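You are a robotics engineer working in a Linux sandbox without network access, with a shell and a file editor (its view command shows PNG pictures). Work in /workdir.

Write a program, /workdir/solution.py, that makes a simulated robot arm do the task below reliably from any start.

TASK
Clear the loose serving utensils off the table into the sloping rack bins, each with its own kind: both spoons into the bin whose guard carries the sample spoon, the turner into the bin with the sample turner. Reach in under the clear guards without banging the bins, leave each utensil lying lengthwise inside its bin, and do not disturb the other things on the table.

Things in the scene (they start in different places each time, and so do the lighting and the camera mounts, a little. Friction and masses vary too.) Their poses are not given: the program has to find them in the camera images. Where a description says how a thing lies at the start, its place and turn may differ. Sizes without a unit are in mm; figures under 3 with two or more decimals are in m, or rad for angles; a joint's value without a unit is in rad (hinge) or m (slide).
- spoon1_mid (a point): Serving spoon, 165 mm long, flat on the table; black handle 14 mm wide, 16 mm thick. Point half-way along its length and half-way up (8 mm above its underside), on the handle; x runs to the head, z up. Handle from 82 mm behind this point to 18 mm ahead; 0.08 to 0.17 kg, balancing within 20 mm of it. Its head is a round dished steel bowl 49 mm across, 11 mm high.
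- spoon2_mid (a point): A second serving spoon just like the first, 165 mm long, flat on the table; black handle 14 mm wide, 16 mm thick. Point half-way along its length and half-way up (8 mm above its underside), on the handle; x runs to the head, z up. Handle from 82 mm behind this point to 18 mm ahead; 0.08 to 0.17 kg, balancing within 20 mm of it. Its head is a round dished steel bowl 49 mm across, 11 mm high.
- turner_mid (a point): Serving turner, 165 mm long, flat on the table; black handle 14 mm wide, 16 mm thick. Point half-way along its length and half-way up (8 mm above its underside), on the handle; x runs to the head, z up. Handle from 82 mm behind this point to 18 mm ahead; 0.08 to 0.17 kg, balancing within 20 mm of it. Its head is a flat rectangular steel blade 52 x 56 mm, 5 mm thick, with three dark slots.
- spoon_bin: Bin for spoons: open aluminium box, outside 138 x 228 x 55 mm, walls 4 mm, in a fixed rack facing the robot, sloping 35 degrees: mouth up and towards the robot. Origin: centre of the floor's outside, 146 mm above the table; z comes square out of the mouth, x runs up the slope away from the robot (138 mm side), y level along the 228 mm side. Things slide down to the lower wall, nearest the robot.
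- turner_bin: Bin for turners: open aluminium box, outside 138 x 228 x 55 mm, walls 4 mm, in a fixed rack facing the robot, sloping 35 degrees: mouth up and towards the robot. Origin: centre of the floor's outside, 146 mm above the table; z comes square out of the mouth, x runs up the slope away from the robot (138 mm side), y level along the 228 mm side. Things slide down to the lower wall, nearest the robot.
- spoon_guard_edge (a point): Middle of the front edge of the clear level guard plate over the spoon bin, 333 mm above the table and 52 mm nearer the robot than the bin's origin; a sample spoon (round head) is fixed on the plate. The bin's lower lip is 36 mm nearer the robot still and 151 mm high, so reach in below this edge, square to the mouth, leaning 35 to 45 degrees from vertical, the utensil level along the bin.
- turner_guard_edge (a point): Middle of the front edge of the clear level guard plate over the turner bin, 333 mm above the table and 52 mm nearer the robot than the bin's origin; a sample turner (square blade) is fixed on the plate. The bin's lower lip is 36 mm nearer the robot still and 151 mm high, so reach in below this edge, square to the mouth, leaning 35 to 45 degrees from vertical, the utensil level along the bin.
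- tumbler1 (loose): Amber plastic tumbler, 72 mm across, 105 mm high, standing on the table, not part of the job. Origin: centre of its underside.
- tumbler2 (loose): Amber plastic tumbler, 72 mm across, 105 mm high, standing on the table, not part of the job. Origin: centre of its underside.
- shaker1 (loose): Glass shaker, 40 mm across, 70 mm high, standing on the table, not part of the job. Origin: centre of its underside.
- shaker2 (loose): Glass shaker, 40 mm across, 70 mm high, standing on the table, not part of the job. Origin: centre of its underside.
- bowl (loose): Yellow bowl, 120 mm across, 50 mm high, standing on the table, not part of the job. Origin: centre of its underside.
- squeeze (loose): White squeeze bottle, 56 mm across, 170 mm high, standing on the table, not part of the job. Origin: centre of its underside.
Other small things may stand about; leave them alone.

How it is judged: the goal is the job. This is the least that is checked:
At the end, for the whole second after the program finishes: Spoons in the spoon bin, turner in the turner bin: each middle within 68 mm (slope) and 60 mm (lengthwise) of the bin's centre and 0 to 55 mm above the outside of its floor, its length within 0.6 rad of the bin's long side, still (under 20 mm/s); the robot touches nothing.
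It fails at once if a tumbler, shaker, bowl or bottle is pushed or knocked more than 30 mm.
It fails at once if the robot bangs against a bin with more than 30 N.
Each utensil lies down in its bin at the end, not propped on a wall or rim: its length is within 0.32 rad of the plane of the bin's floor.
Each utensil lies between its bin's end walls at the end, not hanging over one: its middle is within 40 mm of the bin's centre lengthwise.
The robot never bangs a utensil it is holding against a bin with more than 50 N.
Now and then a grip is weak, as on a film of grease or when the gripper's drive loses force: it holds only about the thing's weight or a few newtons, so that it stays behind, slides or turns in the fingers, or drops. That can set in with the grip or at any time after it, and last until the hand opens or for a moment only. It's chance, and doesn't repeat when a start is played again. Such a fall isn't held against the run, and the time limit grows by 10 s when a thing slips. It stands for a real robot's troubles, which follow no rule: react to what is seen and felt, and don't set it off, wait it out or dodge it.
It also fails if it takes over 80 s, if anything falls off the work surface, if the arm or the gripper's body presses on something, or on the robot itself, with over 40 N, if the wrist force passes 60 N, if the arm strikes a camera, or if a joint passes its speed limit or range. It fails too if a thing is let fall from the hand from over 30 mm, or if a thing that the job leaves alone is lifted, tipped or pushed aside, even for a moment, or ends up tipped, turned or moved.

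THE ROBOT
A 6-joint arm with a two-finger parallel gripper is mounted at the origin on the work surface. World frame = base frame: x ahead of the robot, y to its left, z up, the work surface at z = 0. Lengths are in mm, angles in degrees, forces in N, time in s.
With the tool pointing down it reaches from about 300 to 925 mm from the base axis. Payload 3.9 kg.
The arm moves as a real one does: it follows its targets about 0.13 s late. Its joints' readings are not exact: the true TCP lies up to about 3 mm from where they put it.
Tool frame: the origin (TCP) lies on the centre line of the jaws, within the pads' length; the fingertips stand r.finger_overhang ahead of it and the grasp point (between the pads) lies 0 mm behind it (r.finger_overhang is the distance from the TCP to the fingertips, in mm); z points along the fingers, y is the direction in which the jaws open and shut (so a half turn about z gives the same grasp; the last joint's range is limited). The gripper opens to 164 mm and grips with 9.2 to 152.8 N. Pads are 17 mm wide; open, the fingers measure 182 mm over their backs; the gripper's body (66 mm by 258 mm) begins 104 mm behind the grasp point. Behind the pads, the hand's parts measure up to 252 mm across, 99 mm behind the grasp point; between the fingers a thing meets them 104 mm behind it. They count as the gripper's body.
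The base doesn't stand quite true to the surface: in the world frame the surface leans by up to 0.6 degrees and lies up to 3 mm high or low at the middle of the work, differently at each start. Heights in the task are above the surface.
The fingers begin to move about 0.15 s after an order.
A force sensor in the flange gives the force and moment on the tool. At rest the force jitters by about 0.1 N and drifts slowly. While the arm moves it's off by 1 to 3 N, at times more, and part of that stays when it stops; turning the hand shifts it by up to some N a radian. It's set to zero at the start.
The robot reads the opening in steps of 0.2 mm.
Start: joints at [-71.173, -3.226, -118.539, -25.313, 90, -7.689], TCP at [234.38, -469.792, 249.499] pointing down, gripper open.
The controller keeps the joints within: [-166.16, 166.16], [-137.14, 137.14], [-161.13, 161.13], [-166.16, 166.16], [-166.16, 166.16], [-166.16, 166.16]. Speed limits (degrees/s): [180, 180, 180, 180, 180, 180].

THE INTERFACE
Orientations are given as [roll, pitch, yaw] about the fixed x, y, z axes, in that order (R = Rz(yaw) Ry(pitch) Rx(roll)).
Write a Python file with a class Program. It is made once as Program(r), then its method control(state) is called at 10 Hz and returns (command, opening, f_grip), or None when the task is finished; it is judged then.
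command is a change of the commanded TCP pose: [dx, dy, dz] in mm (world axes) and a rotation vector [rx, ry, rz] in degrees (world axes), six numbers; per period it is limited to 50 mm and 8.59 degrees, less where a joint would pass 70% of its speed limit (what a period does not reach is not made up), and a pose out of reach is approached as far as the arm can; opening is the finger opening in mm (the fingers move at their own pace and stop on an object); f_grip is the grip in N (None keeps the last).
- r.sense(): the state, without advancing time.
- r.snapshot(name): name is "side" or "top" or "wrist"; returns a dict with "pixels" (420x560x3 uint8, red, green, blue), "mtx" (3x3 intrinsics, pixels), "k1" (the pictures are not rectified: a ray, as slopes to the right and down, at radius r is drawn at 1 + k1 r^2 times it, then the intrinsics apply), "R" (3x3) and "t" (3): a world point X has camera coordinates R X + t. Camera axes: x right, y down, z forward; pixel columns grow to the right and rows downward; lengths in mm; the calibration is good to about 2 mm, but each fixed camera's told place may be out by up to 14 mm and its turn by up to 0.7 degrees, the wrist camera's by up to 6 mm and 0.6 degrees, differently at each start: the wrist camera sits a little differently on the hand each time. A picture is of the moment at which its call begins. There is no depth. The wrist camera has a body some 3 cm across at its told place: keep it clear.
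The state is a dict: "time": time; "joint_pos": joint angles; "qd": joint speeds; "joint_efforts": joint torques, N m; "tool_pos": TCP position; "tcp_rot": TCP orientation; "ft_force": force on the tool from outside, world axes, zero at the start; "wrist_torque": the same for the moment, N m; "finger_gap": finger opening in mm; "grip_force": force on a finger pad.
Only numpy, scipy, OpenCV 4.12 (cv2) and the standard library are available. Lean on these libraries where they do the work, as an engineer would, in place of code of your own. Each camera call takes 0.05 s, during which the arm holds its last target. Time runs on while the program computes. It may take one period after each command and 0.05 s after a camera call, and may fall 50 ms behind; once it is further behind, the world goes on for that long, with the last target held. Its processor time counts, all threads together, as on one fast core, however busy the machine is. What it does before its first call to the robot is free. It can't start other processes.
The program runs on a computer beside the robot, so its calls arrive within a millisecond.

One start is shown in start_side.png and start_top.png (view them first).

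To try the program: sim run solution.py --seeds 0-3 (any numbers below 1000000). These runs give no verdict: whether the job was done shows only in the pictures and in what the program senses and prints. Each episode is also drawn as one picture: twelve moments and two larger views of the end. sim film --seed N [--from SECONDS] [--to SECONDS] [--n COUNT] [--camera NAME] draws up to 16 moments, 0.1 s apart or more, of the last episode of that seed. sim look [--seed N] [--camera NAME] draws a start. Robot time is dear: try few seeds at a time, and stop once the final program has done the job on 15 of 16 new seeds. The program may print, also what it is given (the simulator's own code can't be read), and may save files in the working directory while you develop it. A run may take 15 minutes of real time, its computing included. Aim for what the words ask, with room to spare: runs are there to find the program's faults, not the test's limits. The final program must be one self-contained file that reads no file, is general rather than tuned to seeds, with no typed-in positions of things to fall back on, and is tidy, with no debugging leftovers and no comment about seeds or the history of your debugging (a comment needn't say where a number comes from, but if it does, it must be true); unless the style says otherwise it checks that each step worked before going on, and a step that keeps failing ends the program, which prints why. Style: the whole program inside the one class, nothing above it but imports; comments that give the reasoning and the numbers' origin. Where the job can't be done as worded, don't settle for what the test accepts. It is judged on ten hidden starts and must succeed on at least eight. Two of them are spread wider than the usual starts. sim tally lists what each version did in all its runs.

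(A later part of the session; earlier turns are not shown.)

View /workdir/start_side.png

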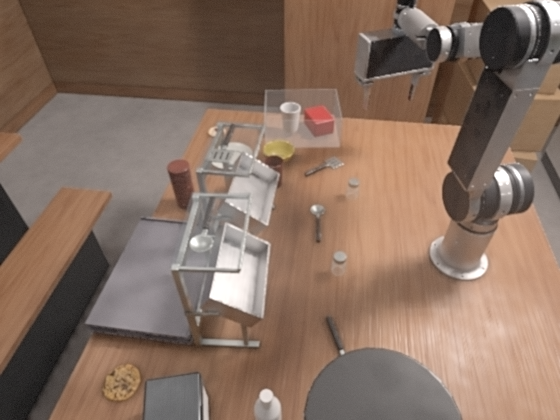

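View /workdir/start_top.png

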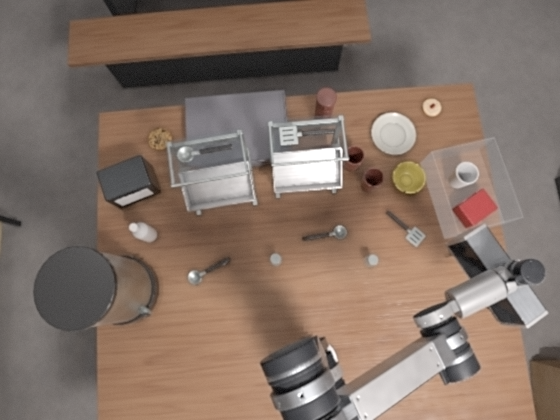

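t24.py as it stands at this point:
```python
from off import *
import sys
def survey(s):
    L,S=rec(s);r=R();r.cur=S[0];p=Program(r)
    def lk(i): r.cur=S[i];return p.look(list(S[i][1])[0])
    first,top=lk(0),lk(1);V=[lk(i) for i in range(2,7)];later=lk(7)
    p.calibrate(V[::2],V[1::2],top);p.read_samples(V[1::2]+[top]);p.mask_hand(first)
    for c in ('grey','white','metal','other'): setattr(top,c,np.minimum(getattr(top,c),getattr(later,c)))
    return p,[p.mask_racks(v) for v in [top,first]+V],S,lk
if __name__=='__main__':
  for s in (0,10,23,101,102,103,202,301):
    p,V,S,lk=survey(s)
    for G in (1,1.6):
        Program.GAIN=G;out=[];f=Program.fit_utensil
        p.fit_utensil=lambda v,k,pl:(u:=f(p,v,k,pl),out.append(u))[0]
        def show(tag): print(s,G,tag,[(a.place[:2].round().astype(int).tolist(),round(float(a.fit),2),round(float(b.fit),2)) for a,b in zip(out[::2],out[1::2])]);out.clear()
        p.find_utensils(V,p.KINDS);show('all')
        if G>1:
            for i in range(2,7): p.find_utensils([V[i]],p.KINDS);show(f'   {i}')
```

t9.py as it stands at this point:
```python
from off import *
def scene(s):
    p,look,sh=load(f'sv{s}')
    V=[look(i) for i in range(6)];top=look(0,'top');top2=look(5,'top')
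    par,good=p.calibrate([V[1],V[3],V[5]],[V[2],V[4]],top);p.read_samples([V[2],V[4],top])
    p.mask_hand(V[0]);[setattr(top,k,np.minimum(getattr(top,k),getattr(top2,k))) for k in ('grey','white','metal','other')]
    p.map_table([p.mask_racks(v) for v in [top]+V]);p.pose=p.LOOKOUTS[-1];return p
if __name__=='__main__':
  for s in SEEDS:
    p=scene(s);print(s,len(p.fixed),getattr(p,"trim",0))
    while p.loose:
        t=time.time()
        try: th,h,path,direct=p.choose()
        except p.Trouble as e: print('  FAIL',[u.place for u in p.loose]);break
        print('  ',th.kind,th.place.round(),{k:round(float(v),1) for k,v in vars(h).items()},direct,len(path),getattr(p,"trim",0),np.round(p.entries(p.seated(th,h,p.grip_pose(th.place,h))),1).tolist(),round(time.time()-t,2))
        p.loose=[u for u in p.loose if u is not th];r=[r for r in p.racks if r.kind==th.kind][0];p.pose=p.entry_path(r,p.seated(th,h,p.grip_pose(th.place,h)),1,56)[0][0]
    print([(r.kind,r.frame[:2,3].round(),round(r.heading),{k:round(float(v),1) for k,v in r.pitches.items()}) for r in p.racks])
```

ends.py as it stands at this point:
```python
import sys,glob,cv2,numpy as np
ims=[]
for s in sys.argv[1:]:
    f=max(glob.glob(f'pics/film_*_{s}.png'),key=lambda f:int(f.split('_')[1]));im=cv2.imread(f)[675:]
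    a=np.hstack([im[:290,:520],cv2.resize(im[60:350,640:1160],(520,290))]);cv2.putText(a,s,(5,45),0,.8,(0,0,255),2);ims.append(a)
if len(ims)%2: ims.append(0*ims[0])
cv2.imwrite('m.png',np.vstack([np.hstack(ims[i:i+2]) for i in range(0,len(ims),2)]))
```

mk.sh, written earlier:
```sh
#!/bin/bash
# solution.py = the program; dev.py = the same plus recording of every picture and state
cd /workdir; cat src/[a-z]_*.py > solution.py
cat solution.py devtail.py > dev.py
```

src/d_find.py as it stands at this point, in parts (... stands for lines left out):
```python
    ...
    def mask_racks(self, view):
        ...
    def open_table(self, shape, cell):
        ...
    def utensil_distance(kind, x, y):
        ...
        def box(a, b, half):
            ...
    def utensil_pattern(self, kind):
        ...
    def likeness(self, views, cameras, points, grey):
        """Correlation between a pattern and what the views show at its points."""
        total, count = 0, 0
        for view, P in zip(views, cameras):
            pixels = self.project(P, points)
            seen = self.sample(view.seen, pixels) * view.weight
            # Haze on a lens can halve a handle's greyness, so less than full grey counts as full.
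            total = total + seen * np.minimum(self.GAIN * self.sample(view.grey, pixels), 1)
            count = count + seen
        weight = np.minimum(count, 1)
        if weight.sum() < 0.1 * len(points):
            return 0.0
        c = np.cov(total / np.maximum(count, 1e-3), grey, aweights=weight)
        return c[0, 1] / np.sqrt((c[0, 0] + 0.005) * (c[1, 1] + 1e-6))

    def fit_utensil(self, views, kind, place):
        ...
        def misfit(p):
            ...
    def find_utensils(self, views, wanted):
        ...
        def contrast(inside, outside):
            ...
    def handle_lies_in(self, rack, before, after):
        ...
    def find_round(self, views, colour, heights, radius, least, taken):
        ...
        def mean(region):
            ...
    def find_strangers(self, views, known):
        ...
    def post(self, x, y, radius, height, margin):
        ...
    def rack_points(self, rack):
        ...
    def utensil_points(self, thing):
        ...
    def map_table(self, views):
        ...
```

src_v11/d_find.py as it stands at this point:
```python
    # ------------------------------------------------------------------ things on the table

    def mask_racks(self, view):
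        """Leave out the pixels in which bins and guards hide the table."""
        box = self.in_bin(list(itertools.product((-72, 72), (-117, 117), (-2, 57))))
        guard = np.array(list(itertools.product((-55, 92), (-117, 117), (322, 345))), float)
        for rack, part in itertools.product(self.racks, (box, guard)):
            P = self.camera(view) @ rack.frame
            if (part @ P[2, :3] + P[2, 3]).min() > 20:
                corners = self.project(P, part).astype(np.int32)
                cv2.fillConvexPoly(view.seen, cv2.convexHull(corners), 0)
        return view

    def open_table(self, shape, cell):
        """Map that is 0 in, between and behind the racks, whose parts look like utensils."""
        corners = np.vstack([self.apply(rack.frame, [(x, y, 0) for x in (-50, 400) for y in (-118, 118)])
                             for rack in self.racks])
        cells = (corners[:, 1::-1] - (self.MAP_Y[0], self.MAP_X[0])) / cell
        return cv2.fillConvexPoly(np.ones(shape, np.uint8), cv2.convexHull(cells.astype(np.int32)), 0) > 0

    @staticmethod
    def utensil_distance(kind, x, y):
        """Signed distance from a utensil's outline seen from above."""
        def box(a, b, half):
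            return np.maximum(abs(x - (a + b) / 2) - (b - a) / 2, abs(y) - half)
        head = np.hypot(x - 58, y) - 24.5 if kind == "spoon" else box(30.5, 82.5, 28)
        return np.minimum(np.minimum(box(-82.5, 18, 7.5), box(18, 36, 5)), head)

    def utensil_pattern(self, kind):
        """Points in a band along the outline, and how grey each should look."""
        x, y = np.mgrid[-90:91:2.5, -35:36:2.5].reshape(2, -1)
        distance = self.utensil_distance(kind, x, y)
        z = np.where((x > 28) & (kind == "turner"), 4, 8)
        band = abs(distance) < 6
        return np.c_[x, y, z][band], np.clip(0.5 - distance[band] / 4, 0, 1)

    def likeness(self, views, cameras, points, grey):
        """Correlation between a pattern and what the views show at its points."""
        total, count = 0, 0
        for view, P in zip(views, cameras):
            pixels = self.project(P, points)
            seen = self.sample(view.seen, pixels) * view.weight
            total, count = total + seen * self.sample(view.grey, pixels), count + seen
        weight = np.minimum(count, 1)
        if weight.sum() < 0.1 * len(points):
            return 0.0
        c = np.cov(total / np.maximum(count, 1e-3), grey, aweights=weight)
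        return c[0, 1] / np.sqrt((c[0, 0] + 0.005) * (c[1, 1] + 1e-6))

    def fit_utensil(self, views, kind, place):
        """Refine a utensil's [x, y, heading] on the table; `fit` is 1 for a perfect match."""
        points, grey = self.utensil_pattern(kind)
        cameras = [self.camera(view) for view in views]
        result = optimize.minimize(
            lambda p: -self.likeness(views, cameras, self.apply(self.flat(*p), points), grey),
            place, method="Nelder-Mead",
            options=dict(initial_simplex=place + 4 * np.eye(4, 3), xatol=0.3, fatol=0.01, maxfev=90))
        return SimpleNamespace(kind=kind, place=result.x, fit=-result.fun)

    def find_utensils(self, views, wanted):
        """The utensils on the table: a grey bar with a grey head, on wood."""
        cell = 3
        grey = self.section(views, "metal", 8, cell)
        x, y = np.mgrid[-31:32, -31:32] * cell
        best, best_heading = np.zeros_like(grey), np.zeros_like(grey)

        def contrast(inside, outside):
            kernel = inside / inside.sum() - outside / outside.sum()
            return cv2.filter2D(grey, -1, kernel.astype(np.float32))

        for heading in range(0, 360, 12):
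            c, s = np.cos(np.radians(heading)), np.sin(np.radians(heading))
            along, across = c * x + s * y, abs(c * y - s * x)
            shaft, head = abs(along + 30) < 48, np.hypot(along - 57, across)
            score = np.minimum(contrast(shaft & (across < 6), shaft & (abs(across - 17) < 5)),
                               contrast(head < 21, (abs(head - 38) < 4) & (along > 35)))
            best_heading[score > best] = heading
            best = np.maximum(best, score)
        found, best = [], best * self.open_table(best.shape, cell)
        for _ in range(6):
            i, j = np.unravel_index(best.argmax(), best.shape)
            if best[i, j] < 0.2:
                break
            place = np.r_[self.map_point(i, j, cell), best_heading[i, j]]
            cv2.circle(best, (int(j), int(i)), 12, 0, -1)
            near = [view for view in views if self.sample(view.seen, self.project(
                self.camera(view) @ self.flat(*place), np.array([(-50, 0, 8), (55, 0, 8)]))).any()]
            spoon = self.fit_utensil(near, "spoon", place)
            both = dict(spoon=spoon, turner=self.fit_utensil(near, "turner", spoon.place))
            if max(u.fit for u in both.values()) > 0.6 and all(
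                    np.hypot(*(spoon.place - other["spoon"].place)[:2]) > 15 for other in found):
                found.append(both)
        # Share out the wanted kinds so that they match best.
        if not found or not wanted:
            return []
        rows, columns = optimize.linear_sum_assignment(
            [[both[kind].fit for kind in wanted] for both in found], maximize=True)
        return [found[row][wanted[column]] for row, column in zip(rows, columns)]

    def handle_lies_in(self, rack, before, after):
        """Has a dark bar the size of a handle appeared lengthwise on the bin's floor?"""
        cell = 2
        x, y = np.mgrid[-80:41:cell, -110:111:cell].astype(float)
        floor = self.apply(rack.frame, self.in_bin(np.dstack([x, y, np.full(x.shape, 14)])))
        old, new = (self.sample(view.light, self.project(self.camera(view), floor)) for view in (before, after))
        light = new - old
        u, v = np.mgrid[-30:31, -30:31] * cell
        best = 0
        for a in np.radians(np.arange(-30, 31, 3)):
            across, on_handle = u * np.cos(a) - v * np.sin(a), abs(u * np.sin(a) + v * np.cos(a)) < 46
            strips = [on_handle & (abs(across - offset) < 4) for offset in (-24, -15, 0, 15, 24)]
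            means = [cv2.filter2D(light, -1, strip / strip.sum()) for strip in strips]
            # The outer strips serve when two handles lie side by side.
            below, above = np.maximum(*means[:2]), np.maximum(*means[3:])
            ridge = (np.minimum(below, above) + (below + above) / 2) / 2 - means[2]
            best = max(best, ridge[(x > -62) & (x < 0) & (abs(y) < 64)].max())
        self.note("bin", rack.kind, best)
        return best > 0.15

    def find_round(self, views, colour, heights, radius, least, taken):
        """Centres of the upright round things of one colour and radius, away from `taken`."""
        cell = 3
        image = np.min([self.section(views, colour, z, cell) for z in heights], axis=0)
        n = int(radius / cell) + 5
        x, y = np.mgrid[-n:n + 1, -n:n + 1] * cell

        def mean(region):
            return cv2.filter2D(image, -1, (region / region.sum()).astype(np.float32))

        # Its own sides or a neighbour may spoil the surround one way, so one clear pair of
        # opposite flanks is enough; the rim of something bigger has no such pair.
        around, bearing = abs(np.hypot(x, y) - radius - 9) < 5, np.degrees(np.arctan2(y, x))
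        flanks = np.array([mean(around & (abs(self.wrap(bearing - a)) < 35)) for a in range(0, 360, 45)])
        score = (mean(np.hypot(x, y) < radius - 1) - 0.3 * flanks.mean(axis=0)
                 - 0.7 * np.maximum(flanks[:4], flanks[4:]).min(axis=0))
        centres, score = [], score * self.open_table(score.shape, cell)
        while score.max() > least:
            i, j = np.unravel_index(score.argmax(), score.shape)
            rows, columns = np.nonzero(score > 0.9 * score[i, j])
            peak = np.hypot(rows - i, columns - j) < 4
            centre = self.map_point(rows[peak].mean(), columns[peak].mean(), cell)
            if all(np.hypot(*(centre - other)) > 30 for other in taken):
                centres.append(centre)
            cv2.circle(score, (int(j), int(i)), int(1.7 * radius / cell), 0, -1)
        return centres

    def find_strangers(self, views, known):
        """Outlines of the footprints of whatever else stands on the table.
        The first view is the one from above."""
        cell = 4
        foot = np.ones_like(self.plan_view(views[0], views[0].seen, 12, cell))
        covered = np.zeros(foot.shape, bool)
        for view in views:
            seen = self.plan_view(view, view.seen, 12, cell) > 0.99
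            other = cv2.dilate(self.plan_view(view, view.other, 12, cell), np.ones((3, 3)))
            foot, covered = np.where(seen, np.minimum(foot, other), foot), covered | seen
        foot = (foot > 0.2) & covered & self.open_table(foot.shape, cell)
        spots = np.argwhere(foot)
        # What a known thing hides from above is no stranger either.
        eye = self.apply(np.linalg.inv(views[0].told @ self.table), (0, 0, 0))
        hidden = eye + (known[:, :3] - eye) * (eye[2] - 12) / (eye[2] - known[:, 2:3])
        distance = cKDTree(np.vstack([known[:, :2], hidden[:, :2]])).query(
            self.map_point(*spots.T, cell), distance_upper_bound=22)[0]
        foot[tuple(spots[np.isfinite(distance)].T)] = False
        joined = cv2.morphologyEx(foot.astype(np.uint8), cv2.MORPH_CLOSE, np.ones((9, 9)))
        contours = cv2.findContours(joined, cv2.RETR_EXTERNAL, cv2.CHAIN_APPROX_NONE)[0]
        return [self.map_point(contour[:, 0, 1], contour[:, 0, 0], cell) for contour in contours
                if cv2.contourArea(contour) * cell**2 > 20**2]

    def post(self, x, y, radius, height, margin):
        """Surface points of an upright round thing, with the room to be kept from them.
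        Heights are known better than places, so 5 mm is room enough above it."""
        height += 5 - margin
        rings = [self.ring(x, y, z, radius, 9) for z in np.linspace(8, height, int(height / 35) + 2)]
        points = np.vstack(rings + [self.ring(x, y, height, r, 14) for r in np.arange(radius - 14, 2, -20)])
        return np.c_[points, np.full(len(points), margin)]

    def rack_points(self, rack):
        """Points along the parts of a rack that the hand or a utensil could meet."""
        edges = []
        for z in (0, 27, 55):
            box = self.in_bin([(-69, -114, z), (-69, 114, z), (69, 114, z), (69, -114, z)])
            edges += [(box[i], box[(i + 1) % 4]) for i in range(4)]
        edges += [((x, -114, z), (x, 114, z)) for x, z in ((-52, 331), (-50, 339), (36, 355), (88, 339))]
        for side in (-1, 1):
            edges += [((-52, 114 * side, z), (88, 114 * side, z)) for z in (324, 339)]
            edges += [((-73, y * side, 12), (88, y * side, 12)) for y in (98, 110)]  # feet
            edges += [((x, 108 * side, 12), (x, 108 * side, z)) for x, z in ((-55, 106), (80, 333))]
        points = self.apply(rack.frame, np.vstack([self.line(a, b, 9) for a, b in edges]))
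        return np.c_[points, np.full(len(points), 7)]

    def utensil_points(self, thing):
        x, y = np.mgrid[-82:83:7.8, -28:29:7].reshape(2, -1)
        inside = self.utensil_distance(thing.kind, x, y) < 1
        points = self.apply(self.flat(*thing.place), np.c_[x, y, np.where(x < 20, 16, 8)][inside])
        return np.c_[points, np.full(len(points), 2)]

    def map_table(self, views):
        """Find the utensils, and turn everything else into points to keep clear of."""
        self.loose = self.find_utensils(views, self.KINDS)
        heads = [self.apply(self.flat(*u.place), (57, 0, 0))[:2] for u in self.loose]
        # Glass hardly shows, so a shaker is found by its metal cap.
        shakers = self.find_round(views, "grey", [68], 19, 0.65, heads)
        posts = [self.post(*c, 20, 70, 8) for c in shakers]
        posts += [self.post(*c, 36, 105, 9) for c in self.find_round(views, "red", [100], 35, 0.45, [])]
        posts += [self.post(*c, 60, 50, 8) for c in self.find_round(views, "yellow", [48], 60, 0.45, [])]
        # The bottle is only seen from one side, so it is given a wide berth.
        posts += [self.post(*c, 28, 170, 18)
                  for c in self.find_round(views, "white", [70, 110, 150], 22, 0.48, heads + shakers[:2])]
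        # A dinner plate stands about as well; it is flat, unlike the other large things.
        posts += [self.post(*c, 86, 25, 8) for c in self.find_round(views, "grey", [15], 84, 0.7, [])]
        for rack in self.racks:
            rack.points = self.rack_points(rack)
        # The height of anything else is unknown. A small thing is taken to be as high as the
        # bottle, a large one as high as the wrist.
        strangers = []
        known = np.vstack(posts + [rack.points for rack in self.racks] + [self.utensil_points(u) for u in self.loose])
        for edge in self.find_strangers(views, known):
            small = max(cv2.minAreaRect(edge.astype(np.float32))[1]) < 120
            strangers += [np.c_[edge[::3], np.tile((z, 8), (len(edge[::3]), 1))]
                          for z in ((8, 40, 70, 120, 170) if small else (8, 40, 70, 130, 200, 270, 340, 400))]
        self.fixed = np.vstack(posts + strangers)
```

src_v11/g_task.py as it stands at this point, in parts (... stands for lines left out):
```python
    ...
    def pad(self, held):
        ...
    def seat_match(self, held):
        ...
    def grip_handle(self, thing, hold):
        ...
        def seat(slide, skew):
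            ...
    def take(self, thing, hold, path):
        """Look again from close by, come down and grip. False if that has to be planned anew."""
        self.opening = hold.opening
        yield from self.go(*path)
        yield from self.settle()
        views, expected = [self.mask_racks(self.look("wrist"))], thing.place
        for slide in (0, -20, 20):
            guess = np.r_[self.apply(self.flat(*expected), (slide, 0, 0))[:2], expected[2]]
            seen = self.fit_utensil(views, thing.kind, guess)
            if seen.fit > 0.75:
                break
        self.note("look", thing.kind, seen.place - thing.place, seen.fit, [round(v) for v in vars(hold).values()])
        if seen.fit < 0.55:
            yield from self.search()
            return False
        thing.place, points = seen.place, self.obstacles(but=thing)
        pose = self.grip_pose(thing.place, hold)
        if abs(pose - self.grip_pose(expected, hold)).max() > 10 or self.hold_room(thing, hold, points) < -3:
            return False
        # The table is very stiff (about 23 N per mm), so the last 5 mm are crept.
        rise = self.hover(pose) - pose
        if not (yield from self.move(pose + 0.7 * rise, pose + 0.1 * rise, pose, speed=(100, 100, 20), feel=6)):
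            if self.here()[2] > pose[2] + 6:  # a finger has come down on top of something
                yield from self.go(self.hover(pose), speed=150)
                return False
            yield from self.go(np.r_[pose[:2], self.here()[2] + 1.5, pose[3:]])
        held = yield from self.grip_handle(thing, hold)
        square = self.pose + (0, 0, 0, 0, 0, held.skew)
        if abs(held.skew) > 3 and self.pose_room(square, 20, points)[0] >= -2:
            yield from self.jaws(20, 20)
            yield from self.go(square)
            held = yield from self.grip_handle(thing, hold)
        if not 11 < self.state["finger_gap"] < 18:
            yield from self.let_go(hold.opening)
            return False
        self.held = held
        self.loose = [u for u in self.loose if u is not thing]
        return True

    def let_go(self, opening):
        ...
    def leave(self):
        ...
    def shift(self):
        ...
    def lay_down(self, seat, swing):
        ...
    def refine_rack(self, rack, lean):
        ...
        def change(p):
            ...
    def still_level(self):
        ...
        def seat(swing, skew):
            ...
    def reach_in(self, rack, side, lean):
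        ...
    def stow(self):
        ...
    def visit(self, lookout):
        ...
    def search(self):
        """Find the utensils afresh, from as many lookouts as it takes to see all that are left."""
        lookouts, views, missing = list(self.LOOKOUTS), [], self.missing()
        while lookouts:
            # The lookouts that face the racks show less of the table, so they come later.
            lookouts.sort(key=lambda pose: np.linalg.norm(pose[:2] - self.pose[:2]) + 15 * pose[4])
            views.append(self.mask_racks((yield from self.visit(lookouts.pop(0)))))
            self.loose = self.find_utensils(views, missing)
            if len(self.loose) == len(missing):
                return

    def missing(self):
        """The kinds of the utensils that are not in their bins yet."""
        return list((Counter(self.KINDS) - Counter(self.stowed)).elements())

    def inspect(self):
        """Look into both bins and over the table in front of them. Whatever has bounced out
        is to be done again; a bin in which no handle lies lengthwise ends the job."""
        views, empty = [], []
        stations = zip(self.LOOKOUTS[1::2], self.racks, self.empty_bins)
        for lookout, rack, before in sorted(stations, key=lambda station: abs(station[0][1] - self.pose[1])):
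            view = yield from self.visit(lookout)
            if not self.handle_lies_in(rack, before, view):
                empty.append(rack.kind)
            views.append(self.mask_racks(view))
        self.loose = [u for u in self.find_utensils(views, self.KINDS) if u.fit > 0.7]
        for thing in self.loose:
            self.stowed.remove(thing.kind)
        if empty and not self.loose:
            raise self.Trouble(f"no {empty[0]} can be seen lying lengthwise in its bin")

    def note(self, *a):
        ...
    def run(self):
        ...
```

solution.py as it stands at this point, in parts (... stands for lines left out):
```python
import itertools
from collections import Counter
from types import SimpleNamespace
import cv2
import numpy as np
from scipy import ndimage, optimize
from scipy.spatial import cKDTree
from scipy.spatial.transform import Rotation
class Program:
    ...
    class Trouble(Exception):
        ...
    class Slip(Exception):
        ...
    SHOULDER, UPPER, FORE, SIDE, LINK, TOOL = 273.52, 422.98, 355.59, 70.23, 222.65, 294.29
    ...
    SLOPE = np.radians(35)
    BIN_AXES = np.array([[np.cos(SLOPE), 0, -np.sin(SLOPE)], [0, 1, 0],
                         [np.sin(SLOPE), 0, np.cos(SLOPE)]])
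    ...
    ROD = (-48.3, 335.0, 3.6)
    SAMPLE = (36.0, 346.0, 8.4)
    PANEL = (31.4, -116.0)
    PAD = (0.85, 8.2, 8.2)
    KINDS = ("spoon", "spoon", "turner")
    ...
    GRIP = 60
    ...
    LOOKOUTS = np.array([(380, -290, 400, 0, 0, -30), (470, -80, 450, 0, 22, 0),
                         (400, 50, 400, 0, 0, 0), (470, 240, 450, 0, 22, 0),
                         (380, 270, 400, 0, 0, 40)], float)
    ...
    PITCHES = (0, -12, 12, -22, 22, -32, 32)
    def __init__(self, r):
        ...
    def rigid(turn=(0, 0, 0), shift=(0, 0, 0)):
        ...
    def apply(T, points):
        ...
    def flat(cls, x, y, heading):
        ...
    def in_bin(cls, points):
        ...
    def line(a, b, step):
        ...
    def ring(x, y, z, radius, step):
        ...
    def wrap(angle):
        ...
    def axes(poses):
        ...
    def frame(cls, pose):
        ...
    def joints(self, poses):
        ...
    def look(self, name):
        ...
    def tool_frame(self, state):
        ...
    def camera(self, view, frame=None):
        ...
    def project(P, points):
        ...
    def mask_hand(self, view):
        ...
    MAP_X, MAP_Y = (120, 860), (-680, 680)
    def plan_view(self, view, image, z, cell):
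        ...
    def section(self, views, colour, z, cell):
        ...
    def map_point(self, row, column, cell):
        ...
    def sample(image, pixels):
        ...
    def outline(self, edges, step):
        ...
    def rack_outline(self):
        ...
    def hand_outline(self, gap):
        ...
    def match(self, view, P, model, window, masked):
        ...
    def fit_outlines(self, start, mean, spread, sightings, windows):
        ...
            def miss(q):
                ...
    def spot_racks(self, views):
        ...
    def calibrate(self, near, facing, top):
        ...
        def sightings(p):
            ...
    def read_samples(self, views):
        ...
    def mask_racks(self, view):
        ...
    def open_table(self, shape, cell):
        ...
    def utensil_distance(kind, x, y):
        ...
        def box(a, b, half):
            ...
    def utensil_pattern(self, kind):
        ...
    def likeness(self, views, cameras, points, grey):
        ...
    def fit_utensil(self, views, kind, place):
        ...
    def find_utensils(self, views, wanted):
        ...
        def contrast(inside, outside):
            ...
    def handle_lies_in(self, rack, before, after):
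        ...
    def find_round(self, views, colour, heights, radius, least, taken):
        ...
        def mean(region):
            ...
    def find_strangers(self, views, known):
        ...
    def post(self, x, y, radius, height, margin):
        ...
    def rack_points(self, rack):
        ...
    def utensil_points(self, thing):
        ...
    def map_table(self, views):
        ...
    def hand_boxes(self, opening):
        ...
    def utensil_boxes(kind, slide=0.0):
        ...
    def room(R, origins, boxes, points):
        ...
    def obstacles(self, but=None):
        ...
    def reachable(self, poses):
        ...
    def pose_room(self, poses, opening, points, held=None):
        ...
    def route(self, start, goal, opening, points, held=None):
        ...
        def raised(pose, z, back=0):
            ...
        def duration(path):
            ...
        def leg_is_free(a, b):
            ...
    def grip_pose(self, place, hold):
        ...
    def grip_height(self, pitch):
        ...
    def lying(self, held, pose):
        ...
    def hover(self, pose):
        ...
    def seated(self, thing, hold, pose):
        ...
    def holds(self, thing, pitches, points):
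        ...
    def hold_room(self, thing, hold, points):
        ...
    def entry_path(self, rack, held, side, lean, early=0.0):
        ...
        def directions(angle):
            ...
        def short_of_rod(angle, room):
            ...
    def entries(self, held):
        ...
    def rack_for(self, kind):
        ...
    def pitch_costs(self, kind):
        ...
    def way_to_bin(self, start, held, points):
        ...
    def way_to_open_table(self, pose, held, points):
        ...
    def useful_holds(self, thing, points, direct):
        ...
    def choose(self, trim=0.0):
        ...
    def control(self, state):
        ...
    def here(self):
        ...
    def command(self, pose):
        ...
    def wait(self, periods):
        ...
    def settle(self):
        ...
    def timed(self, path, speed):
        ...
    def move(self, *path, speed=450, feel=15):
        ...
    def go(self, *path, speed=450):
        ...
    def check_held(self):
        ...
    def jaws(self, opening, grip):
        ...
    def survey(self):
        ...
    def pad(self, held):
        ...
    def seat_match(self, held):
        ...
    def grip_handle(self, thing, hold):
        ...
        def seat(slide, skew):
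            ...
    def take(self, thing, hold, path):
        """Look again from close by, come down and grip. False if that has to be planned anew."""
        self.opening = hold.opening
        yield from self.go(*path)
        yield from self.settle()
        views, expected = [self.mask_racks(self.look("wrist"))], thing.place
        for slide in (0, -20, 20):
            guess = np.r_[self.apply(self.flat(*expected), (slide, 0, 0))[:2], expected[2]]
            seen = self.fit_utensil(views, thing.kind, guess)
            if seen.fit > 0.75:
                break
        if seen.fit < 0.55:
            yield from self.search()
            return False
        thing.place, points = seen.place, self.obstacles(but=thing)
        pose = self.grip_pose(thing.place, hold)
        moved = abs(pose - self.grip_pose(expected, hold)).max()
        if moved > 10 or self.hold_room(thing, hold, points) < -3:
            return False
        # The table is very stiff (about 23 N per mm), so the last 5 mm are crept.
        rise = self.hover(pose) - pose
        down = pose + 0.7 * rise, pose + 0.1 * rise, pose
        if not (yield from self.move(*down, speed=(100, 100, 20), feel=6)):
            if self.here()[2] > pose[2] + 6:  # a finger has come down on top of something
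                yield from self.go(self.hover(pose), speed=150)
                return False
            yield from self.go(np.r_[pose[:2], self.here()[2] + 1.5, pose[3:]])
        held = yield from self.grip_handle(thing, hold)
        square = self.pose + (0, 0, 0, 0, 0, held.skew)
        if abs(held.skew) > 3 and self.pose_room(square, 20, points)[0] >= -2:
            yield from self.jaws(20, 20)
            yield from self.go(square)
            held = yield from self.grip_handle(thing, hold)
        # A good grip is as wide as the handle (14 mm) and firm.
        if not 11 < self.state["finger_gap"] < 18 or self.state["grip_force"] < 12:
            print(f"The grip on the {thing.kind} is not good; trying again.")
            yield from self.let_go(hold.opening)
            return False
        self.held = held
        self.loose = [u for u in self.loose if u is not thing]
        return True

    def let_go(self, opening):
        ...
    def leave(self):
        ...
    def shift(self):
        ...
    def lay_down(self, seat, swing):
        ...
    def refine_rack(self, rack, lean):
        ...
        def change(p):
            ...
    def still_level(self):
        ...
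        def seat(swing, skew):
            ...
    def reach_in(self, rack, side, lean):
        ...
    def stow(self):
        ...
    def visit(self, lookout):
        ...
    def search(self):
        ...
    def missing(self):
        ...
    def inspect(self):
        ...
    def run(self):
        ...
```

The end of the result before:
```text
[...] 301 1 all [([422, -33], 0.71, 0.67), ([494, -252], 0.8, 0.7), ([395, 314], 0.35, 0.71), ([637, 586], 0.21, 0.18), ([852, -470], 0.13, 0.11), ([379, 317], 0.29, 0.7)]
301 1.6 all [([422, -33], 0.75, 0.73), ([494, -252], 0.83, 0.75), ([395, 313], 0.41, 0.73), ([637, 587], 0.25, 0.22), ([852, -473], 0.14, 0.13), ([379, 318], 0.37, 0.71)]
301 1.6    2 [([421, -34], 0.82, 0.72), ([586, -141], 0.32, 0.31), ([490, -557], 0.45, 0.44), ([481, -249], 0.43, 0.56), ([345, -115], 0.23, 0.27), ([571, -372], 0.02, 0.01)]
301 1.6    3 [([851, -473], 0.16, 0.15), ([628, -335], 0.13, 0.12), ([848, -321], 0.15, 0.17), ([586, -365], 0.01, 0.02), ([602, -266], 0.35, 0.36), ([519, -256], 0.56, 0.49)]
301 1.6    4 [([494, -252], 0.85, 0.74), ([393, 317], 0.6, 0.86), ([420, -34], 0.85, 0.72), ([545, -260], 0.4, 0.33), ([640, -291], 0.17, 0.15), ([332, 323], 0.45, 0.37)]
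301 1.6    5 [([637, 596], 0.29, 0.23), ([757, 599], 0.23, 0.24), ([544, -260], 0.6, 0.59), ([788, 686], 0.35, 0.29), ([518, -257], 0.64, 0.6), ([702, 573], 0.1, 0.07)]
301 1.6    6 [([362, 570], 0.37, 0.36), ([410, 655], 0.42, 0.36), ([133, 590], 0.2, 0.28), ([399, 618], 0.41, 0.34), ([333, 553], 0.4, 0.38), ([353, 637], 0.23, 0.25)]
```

```bash
cd /workdir && python3 - <<'E'
def edit(f,*pairs):
    s=open(f).read()
    for a,b in pairs:
        assert s.count(a)==1,(f,a,s.count(a))
        s=s.replace(a,b)
    open(f,'w').write(s)
edit('src/d_find.py',
('''            # Haze on a lens can halve a handle's greyness, so less than full grey counts as full.
            total = total + seen * np.minimum(self.GAIN * self.sample(view.grey, pixels), 1)
            count = count + seen
''','''            total, count = total + seen * self.sample(view.grey, pixels), count + seen
'''),
('''    def find_utensils(self, views, wanted):
        """The utensils on the table: a grey bar with a grey head, on wood."""''','''    def head(self, thing):
        return self.apply(self.flat(*thing.place), (57, 0, 0))[:2]

    def find_utensils(self, views, wanted, least):
        """Utensils of the wanted kinds, beyond those known: a grey bar with a grey head, on wood.
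        Real ones were measured to fit at 0.7 to 0.9, and other things at up to about 0.6."""'''),
('''        found, best = [], best * self.open_table(best.shape, cell)
        for _ in range(6):''','''        candidates, best = [], best * self.open_table(best.shape, cell)
        for _ in range(6):'''),
('''            both = dict(spoon=spoon, turner=self.fit_utensil(near, "turner", spoon.place))
            if max(u.fit for u in both.values()) > 0.6 and all(
                    np.hypot(*(spoon.place - other["spoon"].place)[:2]) > 15 for other in found):
                found.append(both)
        # Share out the wanted kinds so that they match best.
        if not found or not wanted:
            return []
        rows, columns = optimize.linear_sum_assignment(
            [[both[kind].fit for kind in wanted] for both in found], maximize=True)
        return [found[row][wanted[column]] for row, column in zip(rows, columns)]
''','''            candidates.append(sorted([spoon, self.fit_utensil(near, "turner", spoon.place)],
                                     key=lambda u: -u.fit))
        found, taken = [], list(self.loose)
        for first, second in sorted(candidates, key=lambda pair: -pair[0].fit):
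            # Heads are 49 mm wide or more, so a nearer one is the same utensil over again.
            if first.fit > least and all(np.hypot(*(self.head(first) - self.head(u))) > 35 for u in taken):
                taken.append(first)
                found.append({u.kind: u for u in (first, second) if u.fit > first.fit - 0.06})
        if not found:
            return []
        # Where both kinds fit about as well, share them out so that all match best.
        rows, columns = optimize.linear_sum_assignment(
            [[both[kind].fit if kind in both else 0 for kind in wanted] for both in found], maximize=True)
        return [found[i][wanted[j]] for i, j in zip(rows, columns) if wanted[j] in found[i]]
'''),
('''        self.loose = self.find_utensils(views, self.KINDS)
        heads = [self.apply(self.flat(*u.place), (57, 0, 0))[:2] for u in self.loose]
''','''        self.loose = self.find_utensils(views, self.KINDS, 0.6)
        heads = [self.head(u) for u in self.loose]
'''))
edit('src/g_task.py',
('''        if seen.fit < 0.55:
            yield from self.search()
''','''        if seen.fit < 0.5:
            print(f"The {thing.kind} is not where it was seen; looking for it.")
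            self.loose = [u for u in self.loose if u is not thing]
            yield from self.search()
'''),
('''        """Find the utensils afresh, from as many lookouts as it takes to see all that are left."""
        lookouts, views, missing = list(self.LOOKOUTS), [], self.missing()
        while lookouts:
''','''        """Look for the missing utensils, from as many lookouts as it takes to be sure of them."""
        lookouts, views, found = list(self.LOOKOUTS), [], []
        while lookouts and len(found) < len(self.missing()):
'''),
('''            self.loose = self.find_utensils(views, missing)
            if len(self.loose) == len(missing):
                return
''','''            found = self.find_utensils(views, self.missing(), 0.72 if lookouts else 0.6)
        self.loose += found
'''),
('''        """The kinds of the utensils that are not in their bins yet."""
        return list((Counter(self.KINDS) - Counter(self.stowed)).elements())''','''        """The kinds of the utensils that are neither in their bins nor known on the table."""
        known = self.stowed + [u.kind for u in self.loose]
        return list((Counter(self.KINDS) - Counter(known)).elements())'''),
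("self.loose = [u for u in self.find_utensils(views, self.KINDS) if u.fit > 0.7]","self.loose = self.find_utensils(views, self.KINDS, 0.72)"))
E
cat > t25.py <<'E'
from t24 import *
import t9
for s in (0,10,23,101,102,103,202,301):
    p,V,S,lk=survey(s);p.map_table(V);print(s,[(u.kind,u.place.round().tolist(),round(u.fit,2)) for u in p.loose])
    L=p.loose
    for k in range(3):
        p.loose=L[:k]+L[k+1:]
        print('    lost',L[k].kind,[[(int(np.hypot(*(u.place-L[k].place)[:2])),int(u.fit*100)) for u in p.find_utensils([v],p.missing(),.72)] for v in V[2:]])
for s in SEEDS:
    p=t9.scene(s);print(s,[(u.kind,u.place.round().tolist(),round(u.fit,2)) for u in p.loose])
p,V,S,lk=survey(301);p.map_table(V)
for t,pl in ((21.3,[493.95,-251.86,171.28]),(8.4,[420.43,-34.35,51.09])):
    q,v=replay(301,t);v=q.mask_racks(v)
    for sl in (0,-20,20):
        g=np.r_[q.apply(q.flat(*pl),(sl,0,0))[:2],pl[2]];u=q.fit_utensil([v],'spoon',g);print(sl,u.place-pl,u.fit)
E
python3 t25.py
```

```text
0 [('turner', [595.0, -322.0, 41.0], np.float64(0.85)), ('spoon', [471.0, 329.0, 101.0], np.float64(0.81)), ('spoon', [451.0, 54.0, 102.0], np.float64(0.75))]
    lost turner [[(1, 88)], [(1, 78)], [(0, 74)], [], []]
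    lost spoon [[], [], [(0, 84)], [], [(0, 81)]]
    lost spoon [[(4, 80)], [], [(0, 81)], [], [(3, 86)]]
10 [('spoon', [491.0, 219.0, 231.0], np.float64(0.89)), ('spoon', [523.0, 29.0, 87.0], np.float64(0.86)), ('turner', [450.0, -227.0, 284.0], np.float64(0.81))]
    lost spoon [[], [], [(0, 88)], [], [(0, 91)]]
    lost spoon [[(0, 88)], [(1, 85)], [(0, 87)], [(1, 86)], [(0, 85)]]
    lost turner [[(1, 88)], [], [(2, 84)], [], []]
23 [('spoon', [503.0, -161.0, 92.0], np.float64(0.85)), ('turner', [561.0, -347.0, 77.0], np.float64(0.83)), ('spoon', [395.0, 186.0, 228.0], np.float64(0.83))]
    lost spoon [[(0, 85)], [(1, 85)], [(1, 87)], [(2, 83)], []]
    lost turner [[(0, 85)], [(0, 81)], [(1, 83)], [], []]
    lost spoon [[], [], [(0, 86)], [], [(0, 85)]]
101 [('spoon', [515.0, 169.0, 314.0], np.float64(0.87)), ('spoon', [458.0, 78.0, 301.0], np.float64(0.84)), ('turner', [531.0, -261.0, 159.0], np.float64(0.81))]
    lost spoon [[(1, 80)], [], [(0, 89)], [(1, 83)], [(2, 89)]]
    lost spoon [[], [], [(0, 86)], [], [(3, 86)]]
    lost turner [[(1, 87)], [(2, 83)], [(0, 76)], [(2, 74)], []]
102 [('spoon', [349.0, -417.0, 264.0], np.float64(0.86)), ('turner', [448.0, 341.0, 132.0], np.float64(0.84)), ('spoon', [495.0, -123.0, 291.0], np.float64(0.78))]
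    lost spoon [[(0, 85)], [], [], [], []]
    lost turner [[], [], [(0, 88)], [], [(0, 85)]]
    lost spoon [[(1, 83)], [], [(0, 80)], [], []]
103 [('spoon', [504.0, 192.0, 250.0], np.float64(0.85)), ('turner', [459.0, -165.0, 144.0], np.float64(0.79)), ('spoon', [351.0, -358.0, 80.0], np.float64(0.79))]
    lost spoon [[(1, 69)], [], [(0, 84)], [(1, 87)], [(0, 89)]]
    lost turner [[(1, 81)], [], [(1, 84)], [], []]
    lost spoon [[(1, 78)], [], [(2, 85)], [], []]
202 [('spoon', [425.0, -354.0, 211.0], np.float64(0.92)), ('spoon', [487.0, -99.0, 124.0], np.float64(0.85)), ('turner', [474.0, 278.0, 126.0], np.float64(0.8))]
    lost spoon [[(0, 92)], [], [(0, 92)], [], []]
    lost spoon [[(0, 88)], [], [(0, 87)], [], []]
    lost turner [[], [], [(0, 80)], [], [(0, 84)]]
301 [('spoon', [494.0, -252.0, 171.0], np.float64(0.8)), ('turner', [390.0, 316.0, -6.0], np.float64(0.71)), ('spoon', [422.0, -33.0, 51.0], np.float64(0.71))]
    lost spoon [[], [], [(0, 83)], [], []]
    lost turner [[], [], [(0, 83)], [], []]
    lost spoon [[(1, 77)], [], [(1, 81)], [], []]
Traceback (most recent call last):
  File "/workdir/t25.py", line 10, in <module>
    p=t9.scene(s);print(s,[(u.kind,u.place.round().tolist(),round(u.fit,2)) for u in p.loose])
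  File "/workdir/t9.py", line 5, in scene
    par,good=p.calibrate([V[1],V[3],V[5]],[V[2],V[4]],top);p.read_samples([V[2],V[4],top])
    ^^^^^^^^
TypeError: cannot unpack non-iterable NoneType object
```

```bash
cd /workdir && sed -i 's/par,good=p.calibrate/p.calibrate/' t9.py && sed -i 's/^for s in (0,10,23,101.*/for s in ():/' t25.py && python3 t25.py
```

```text
0 [('turner', [595.0, -322.0, 41.0], np.float64(0.85)), ('spoon', [471.0, 329.0, 101.0], np.float64(0.81)), ('spoon', [451.0, 54.0, 102.0], np.float64(0.75))]
1 [('spoon', [515.0, -277.0, 12.0], np.float64(0.85)), ('spoon', [412.0, 173.0, 67.0], np.float64(0.79)), ('turner', [478.0, -55.0, 147.0], np.float64(0.77))]
5 [('spoon', [425.0, -280.0, 327.0], np.float64(0.86)), ('turner', [478.0, -128.0, 151.0], np.float64(0.8)), ('spoon', [402.0, 358.0, 118.0], np.float64(0.75))]
7 [('spoon', [379.0, -241.0, 122.0], np.float64(0.89)), ('turner', [373.0, 276.0, 290.0], np.float64(0.88)), ('spoon', [553.0, -165.0, 169.0], np.float64(0.82))]
10 [('spoon', [491.0, 219.0, 232.0], np.float64(0.89)), ('spoon', [523.0, 29.0, 87.0], np.float64(0.86)), ('turner', [450.0, -227.0, 284.0], np.float64(0.8))]
15 [('spoon', [481.0, -214.0, 238.0], np.float64(0.88)), ('spoon', [520.0, 23.0, 93.0], np.float64(0.75)), ('turner', [331.0, 293.0, 293.0], np.float64(0.69))]
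18 [('turner', [487.0, 275.0, 63.0], np.float64(0.86)), ('spoon', [484.0, -377.0, 18.0], np.float64(0.86)), ('spoon', [476.0, -20.0, 83.0], np.float64(0.85))]
23 [('spoon', [503.0, -161.0, 92.0], np.float64(0.85)), ('spoon', [395.0, 186.0, 228.0], np.float64(0.83)), ('turner', [561.0, -347.0, 77.0], np.float64(0.83))]
0 [-0.57  1.94  0.85] 0.6627964743287585
-20 [10.3   0.19  1.2 ] 0.6172076966913549
20 [-29.53   5.16   1.79] 0.602913612029114
0 [ 0.27 -0.14  0.04] 0.8330268722575331
-20 [-0.26 -0.67 -0.1 ] 0.6707714777792517
20 [ 0.66  0.31 -0.02] 0.6719383825021802
```

```bash
cd /workdir && python3 - <<'E'
def edit(f,*pairs):
    s=open(f).read()
    for a,b in pairs:
        assert s.count(a)==1,(f,a,s.count(a))
        s=s.replace(a,b)
    open(f,'w').write(s)
edit('src/g_task.py',
('''        for slide in (0, -20, 20):
            guess = np.r_[self.apply(self.flat(*expected), (slide, 0, 0))[:2], expected[2]]
            seen = self.fit_utensil(views, thing.kind, guess)
            if seen.fit > 0.75:
                break
''','''        seen = self.fit_utensil(views, thing.kind, expected)
        for slide in (-20, 20) if seen.fit < 0.75 else ():  # it may have been nudged lengthwise
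            guess = np.r_[self.apply(self.flat(*expected), (slide, 0, 0))[:2], expected[2]]
            other = self.fit_utensil(views, thing.kind, guess)
            if other.fit > seen.fit + 0.1:
                seen = other
'''),
('''        if moved > 10 or self.hold_room(thing, hold, points) < -3:
''','''        if moved > 10 or self.hold_room(thing, hold, points) < -3:
            print(f"The {thing.kind} lies differently than thought; planning again.")
'''),
('''            if self.here()[2] > pose[2] + 6:  # a finger has come down on top of something
''','''            if self.here()[2] > pose[2] + 6:
                print(f"A finger came down on the {thing.kind} or beside it; trying again.")
'''))
edit('src/d_find.py',("Real ones were measured to fit at 0.7 to 0.9, and other things at up to about 0.6.","Real ones were measured to fit at about 0.7 to 0.9, other things at up to about 0.6."))
E
./mk.sh; sim run solution.py --seeds 301;sim run solution.py --seeds 401-403; python3 ends.py 301 401 402 403; sim tally | tail -1
```

View /workdir/m.png

```text
seed 301: ran (56.21 s, 2.36 s of it while the program computed)
  peaks (forces smoothed over 0.04 s; joint_speed as a share of its limit): {'wrist_N': 4.62, 'joint_speed': 0.58}
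  printed:
    The spoon slipped out of the fingers; looking for it.
    All three utensils are in their bins.
seed 301 drawn, picture: /workdir/pics/film_37_301.png
1 run
seed 401: ran (47.89 s, 1.59 s of it while the program computed)
  peaks (forces smoothed over 0.04 s; joint_speed as a share of its limit): {'wrist_N': 5.63, 'joint_speed': 0.59}
  printed:
    All three utensils are in their bins.
seed 402: ran (52.53 s, 1.88 s of it while the program computed)
  peaks (forces smoothed over 0.04 s; joint_speed as a share of its limit): {'wrist_N': 11.08, 'joint_speed': 0.58}
  printed:
    All three utensils are in their bins.
seed 403: ran (48.77 s, 1.77 s of it while the program computed)
  peaks (forces smoothed over 0.04 s; joint_speed as a share of its limit): {'wrist_N': 3.97, 'joint_speed': 0.59}
  printed:
    All three utensils are in their bins.
seed 401 drawn, picture: /workdir/pics/film_40_401.png
seed 402 drawn, picture: /workdir/pics/film_40_402.png
seed 403 drawn, picture: /workdir/pics/film_40_403.png
3 run
version 18, solution.py as it stands: 4 runs, on seeds 301,401-403; peak wrist force 11 N, highest fall 2 mm, largest shift of a thing to be left alone 0 mm
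```

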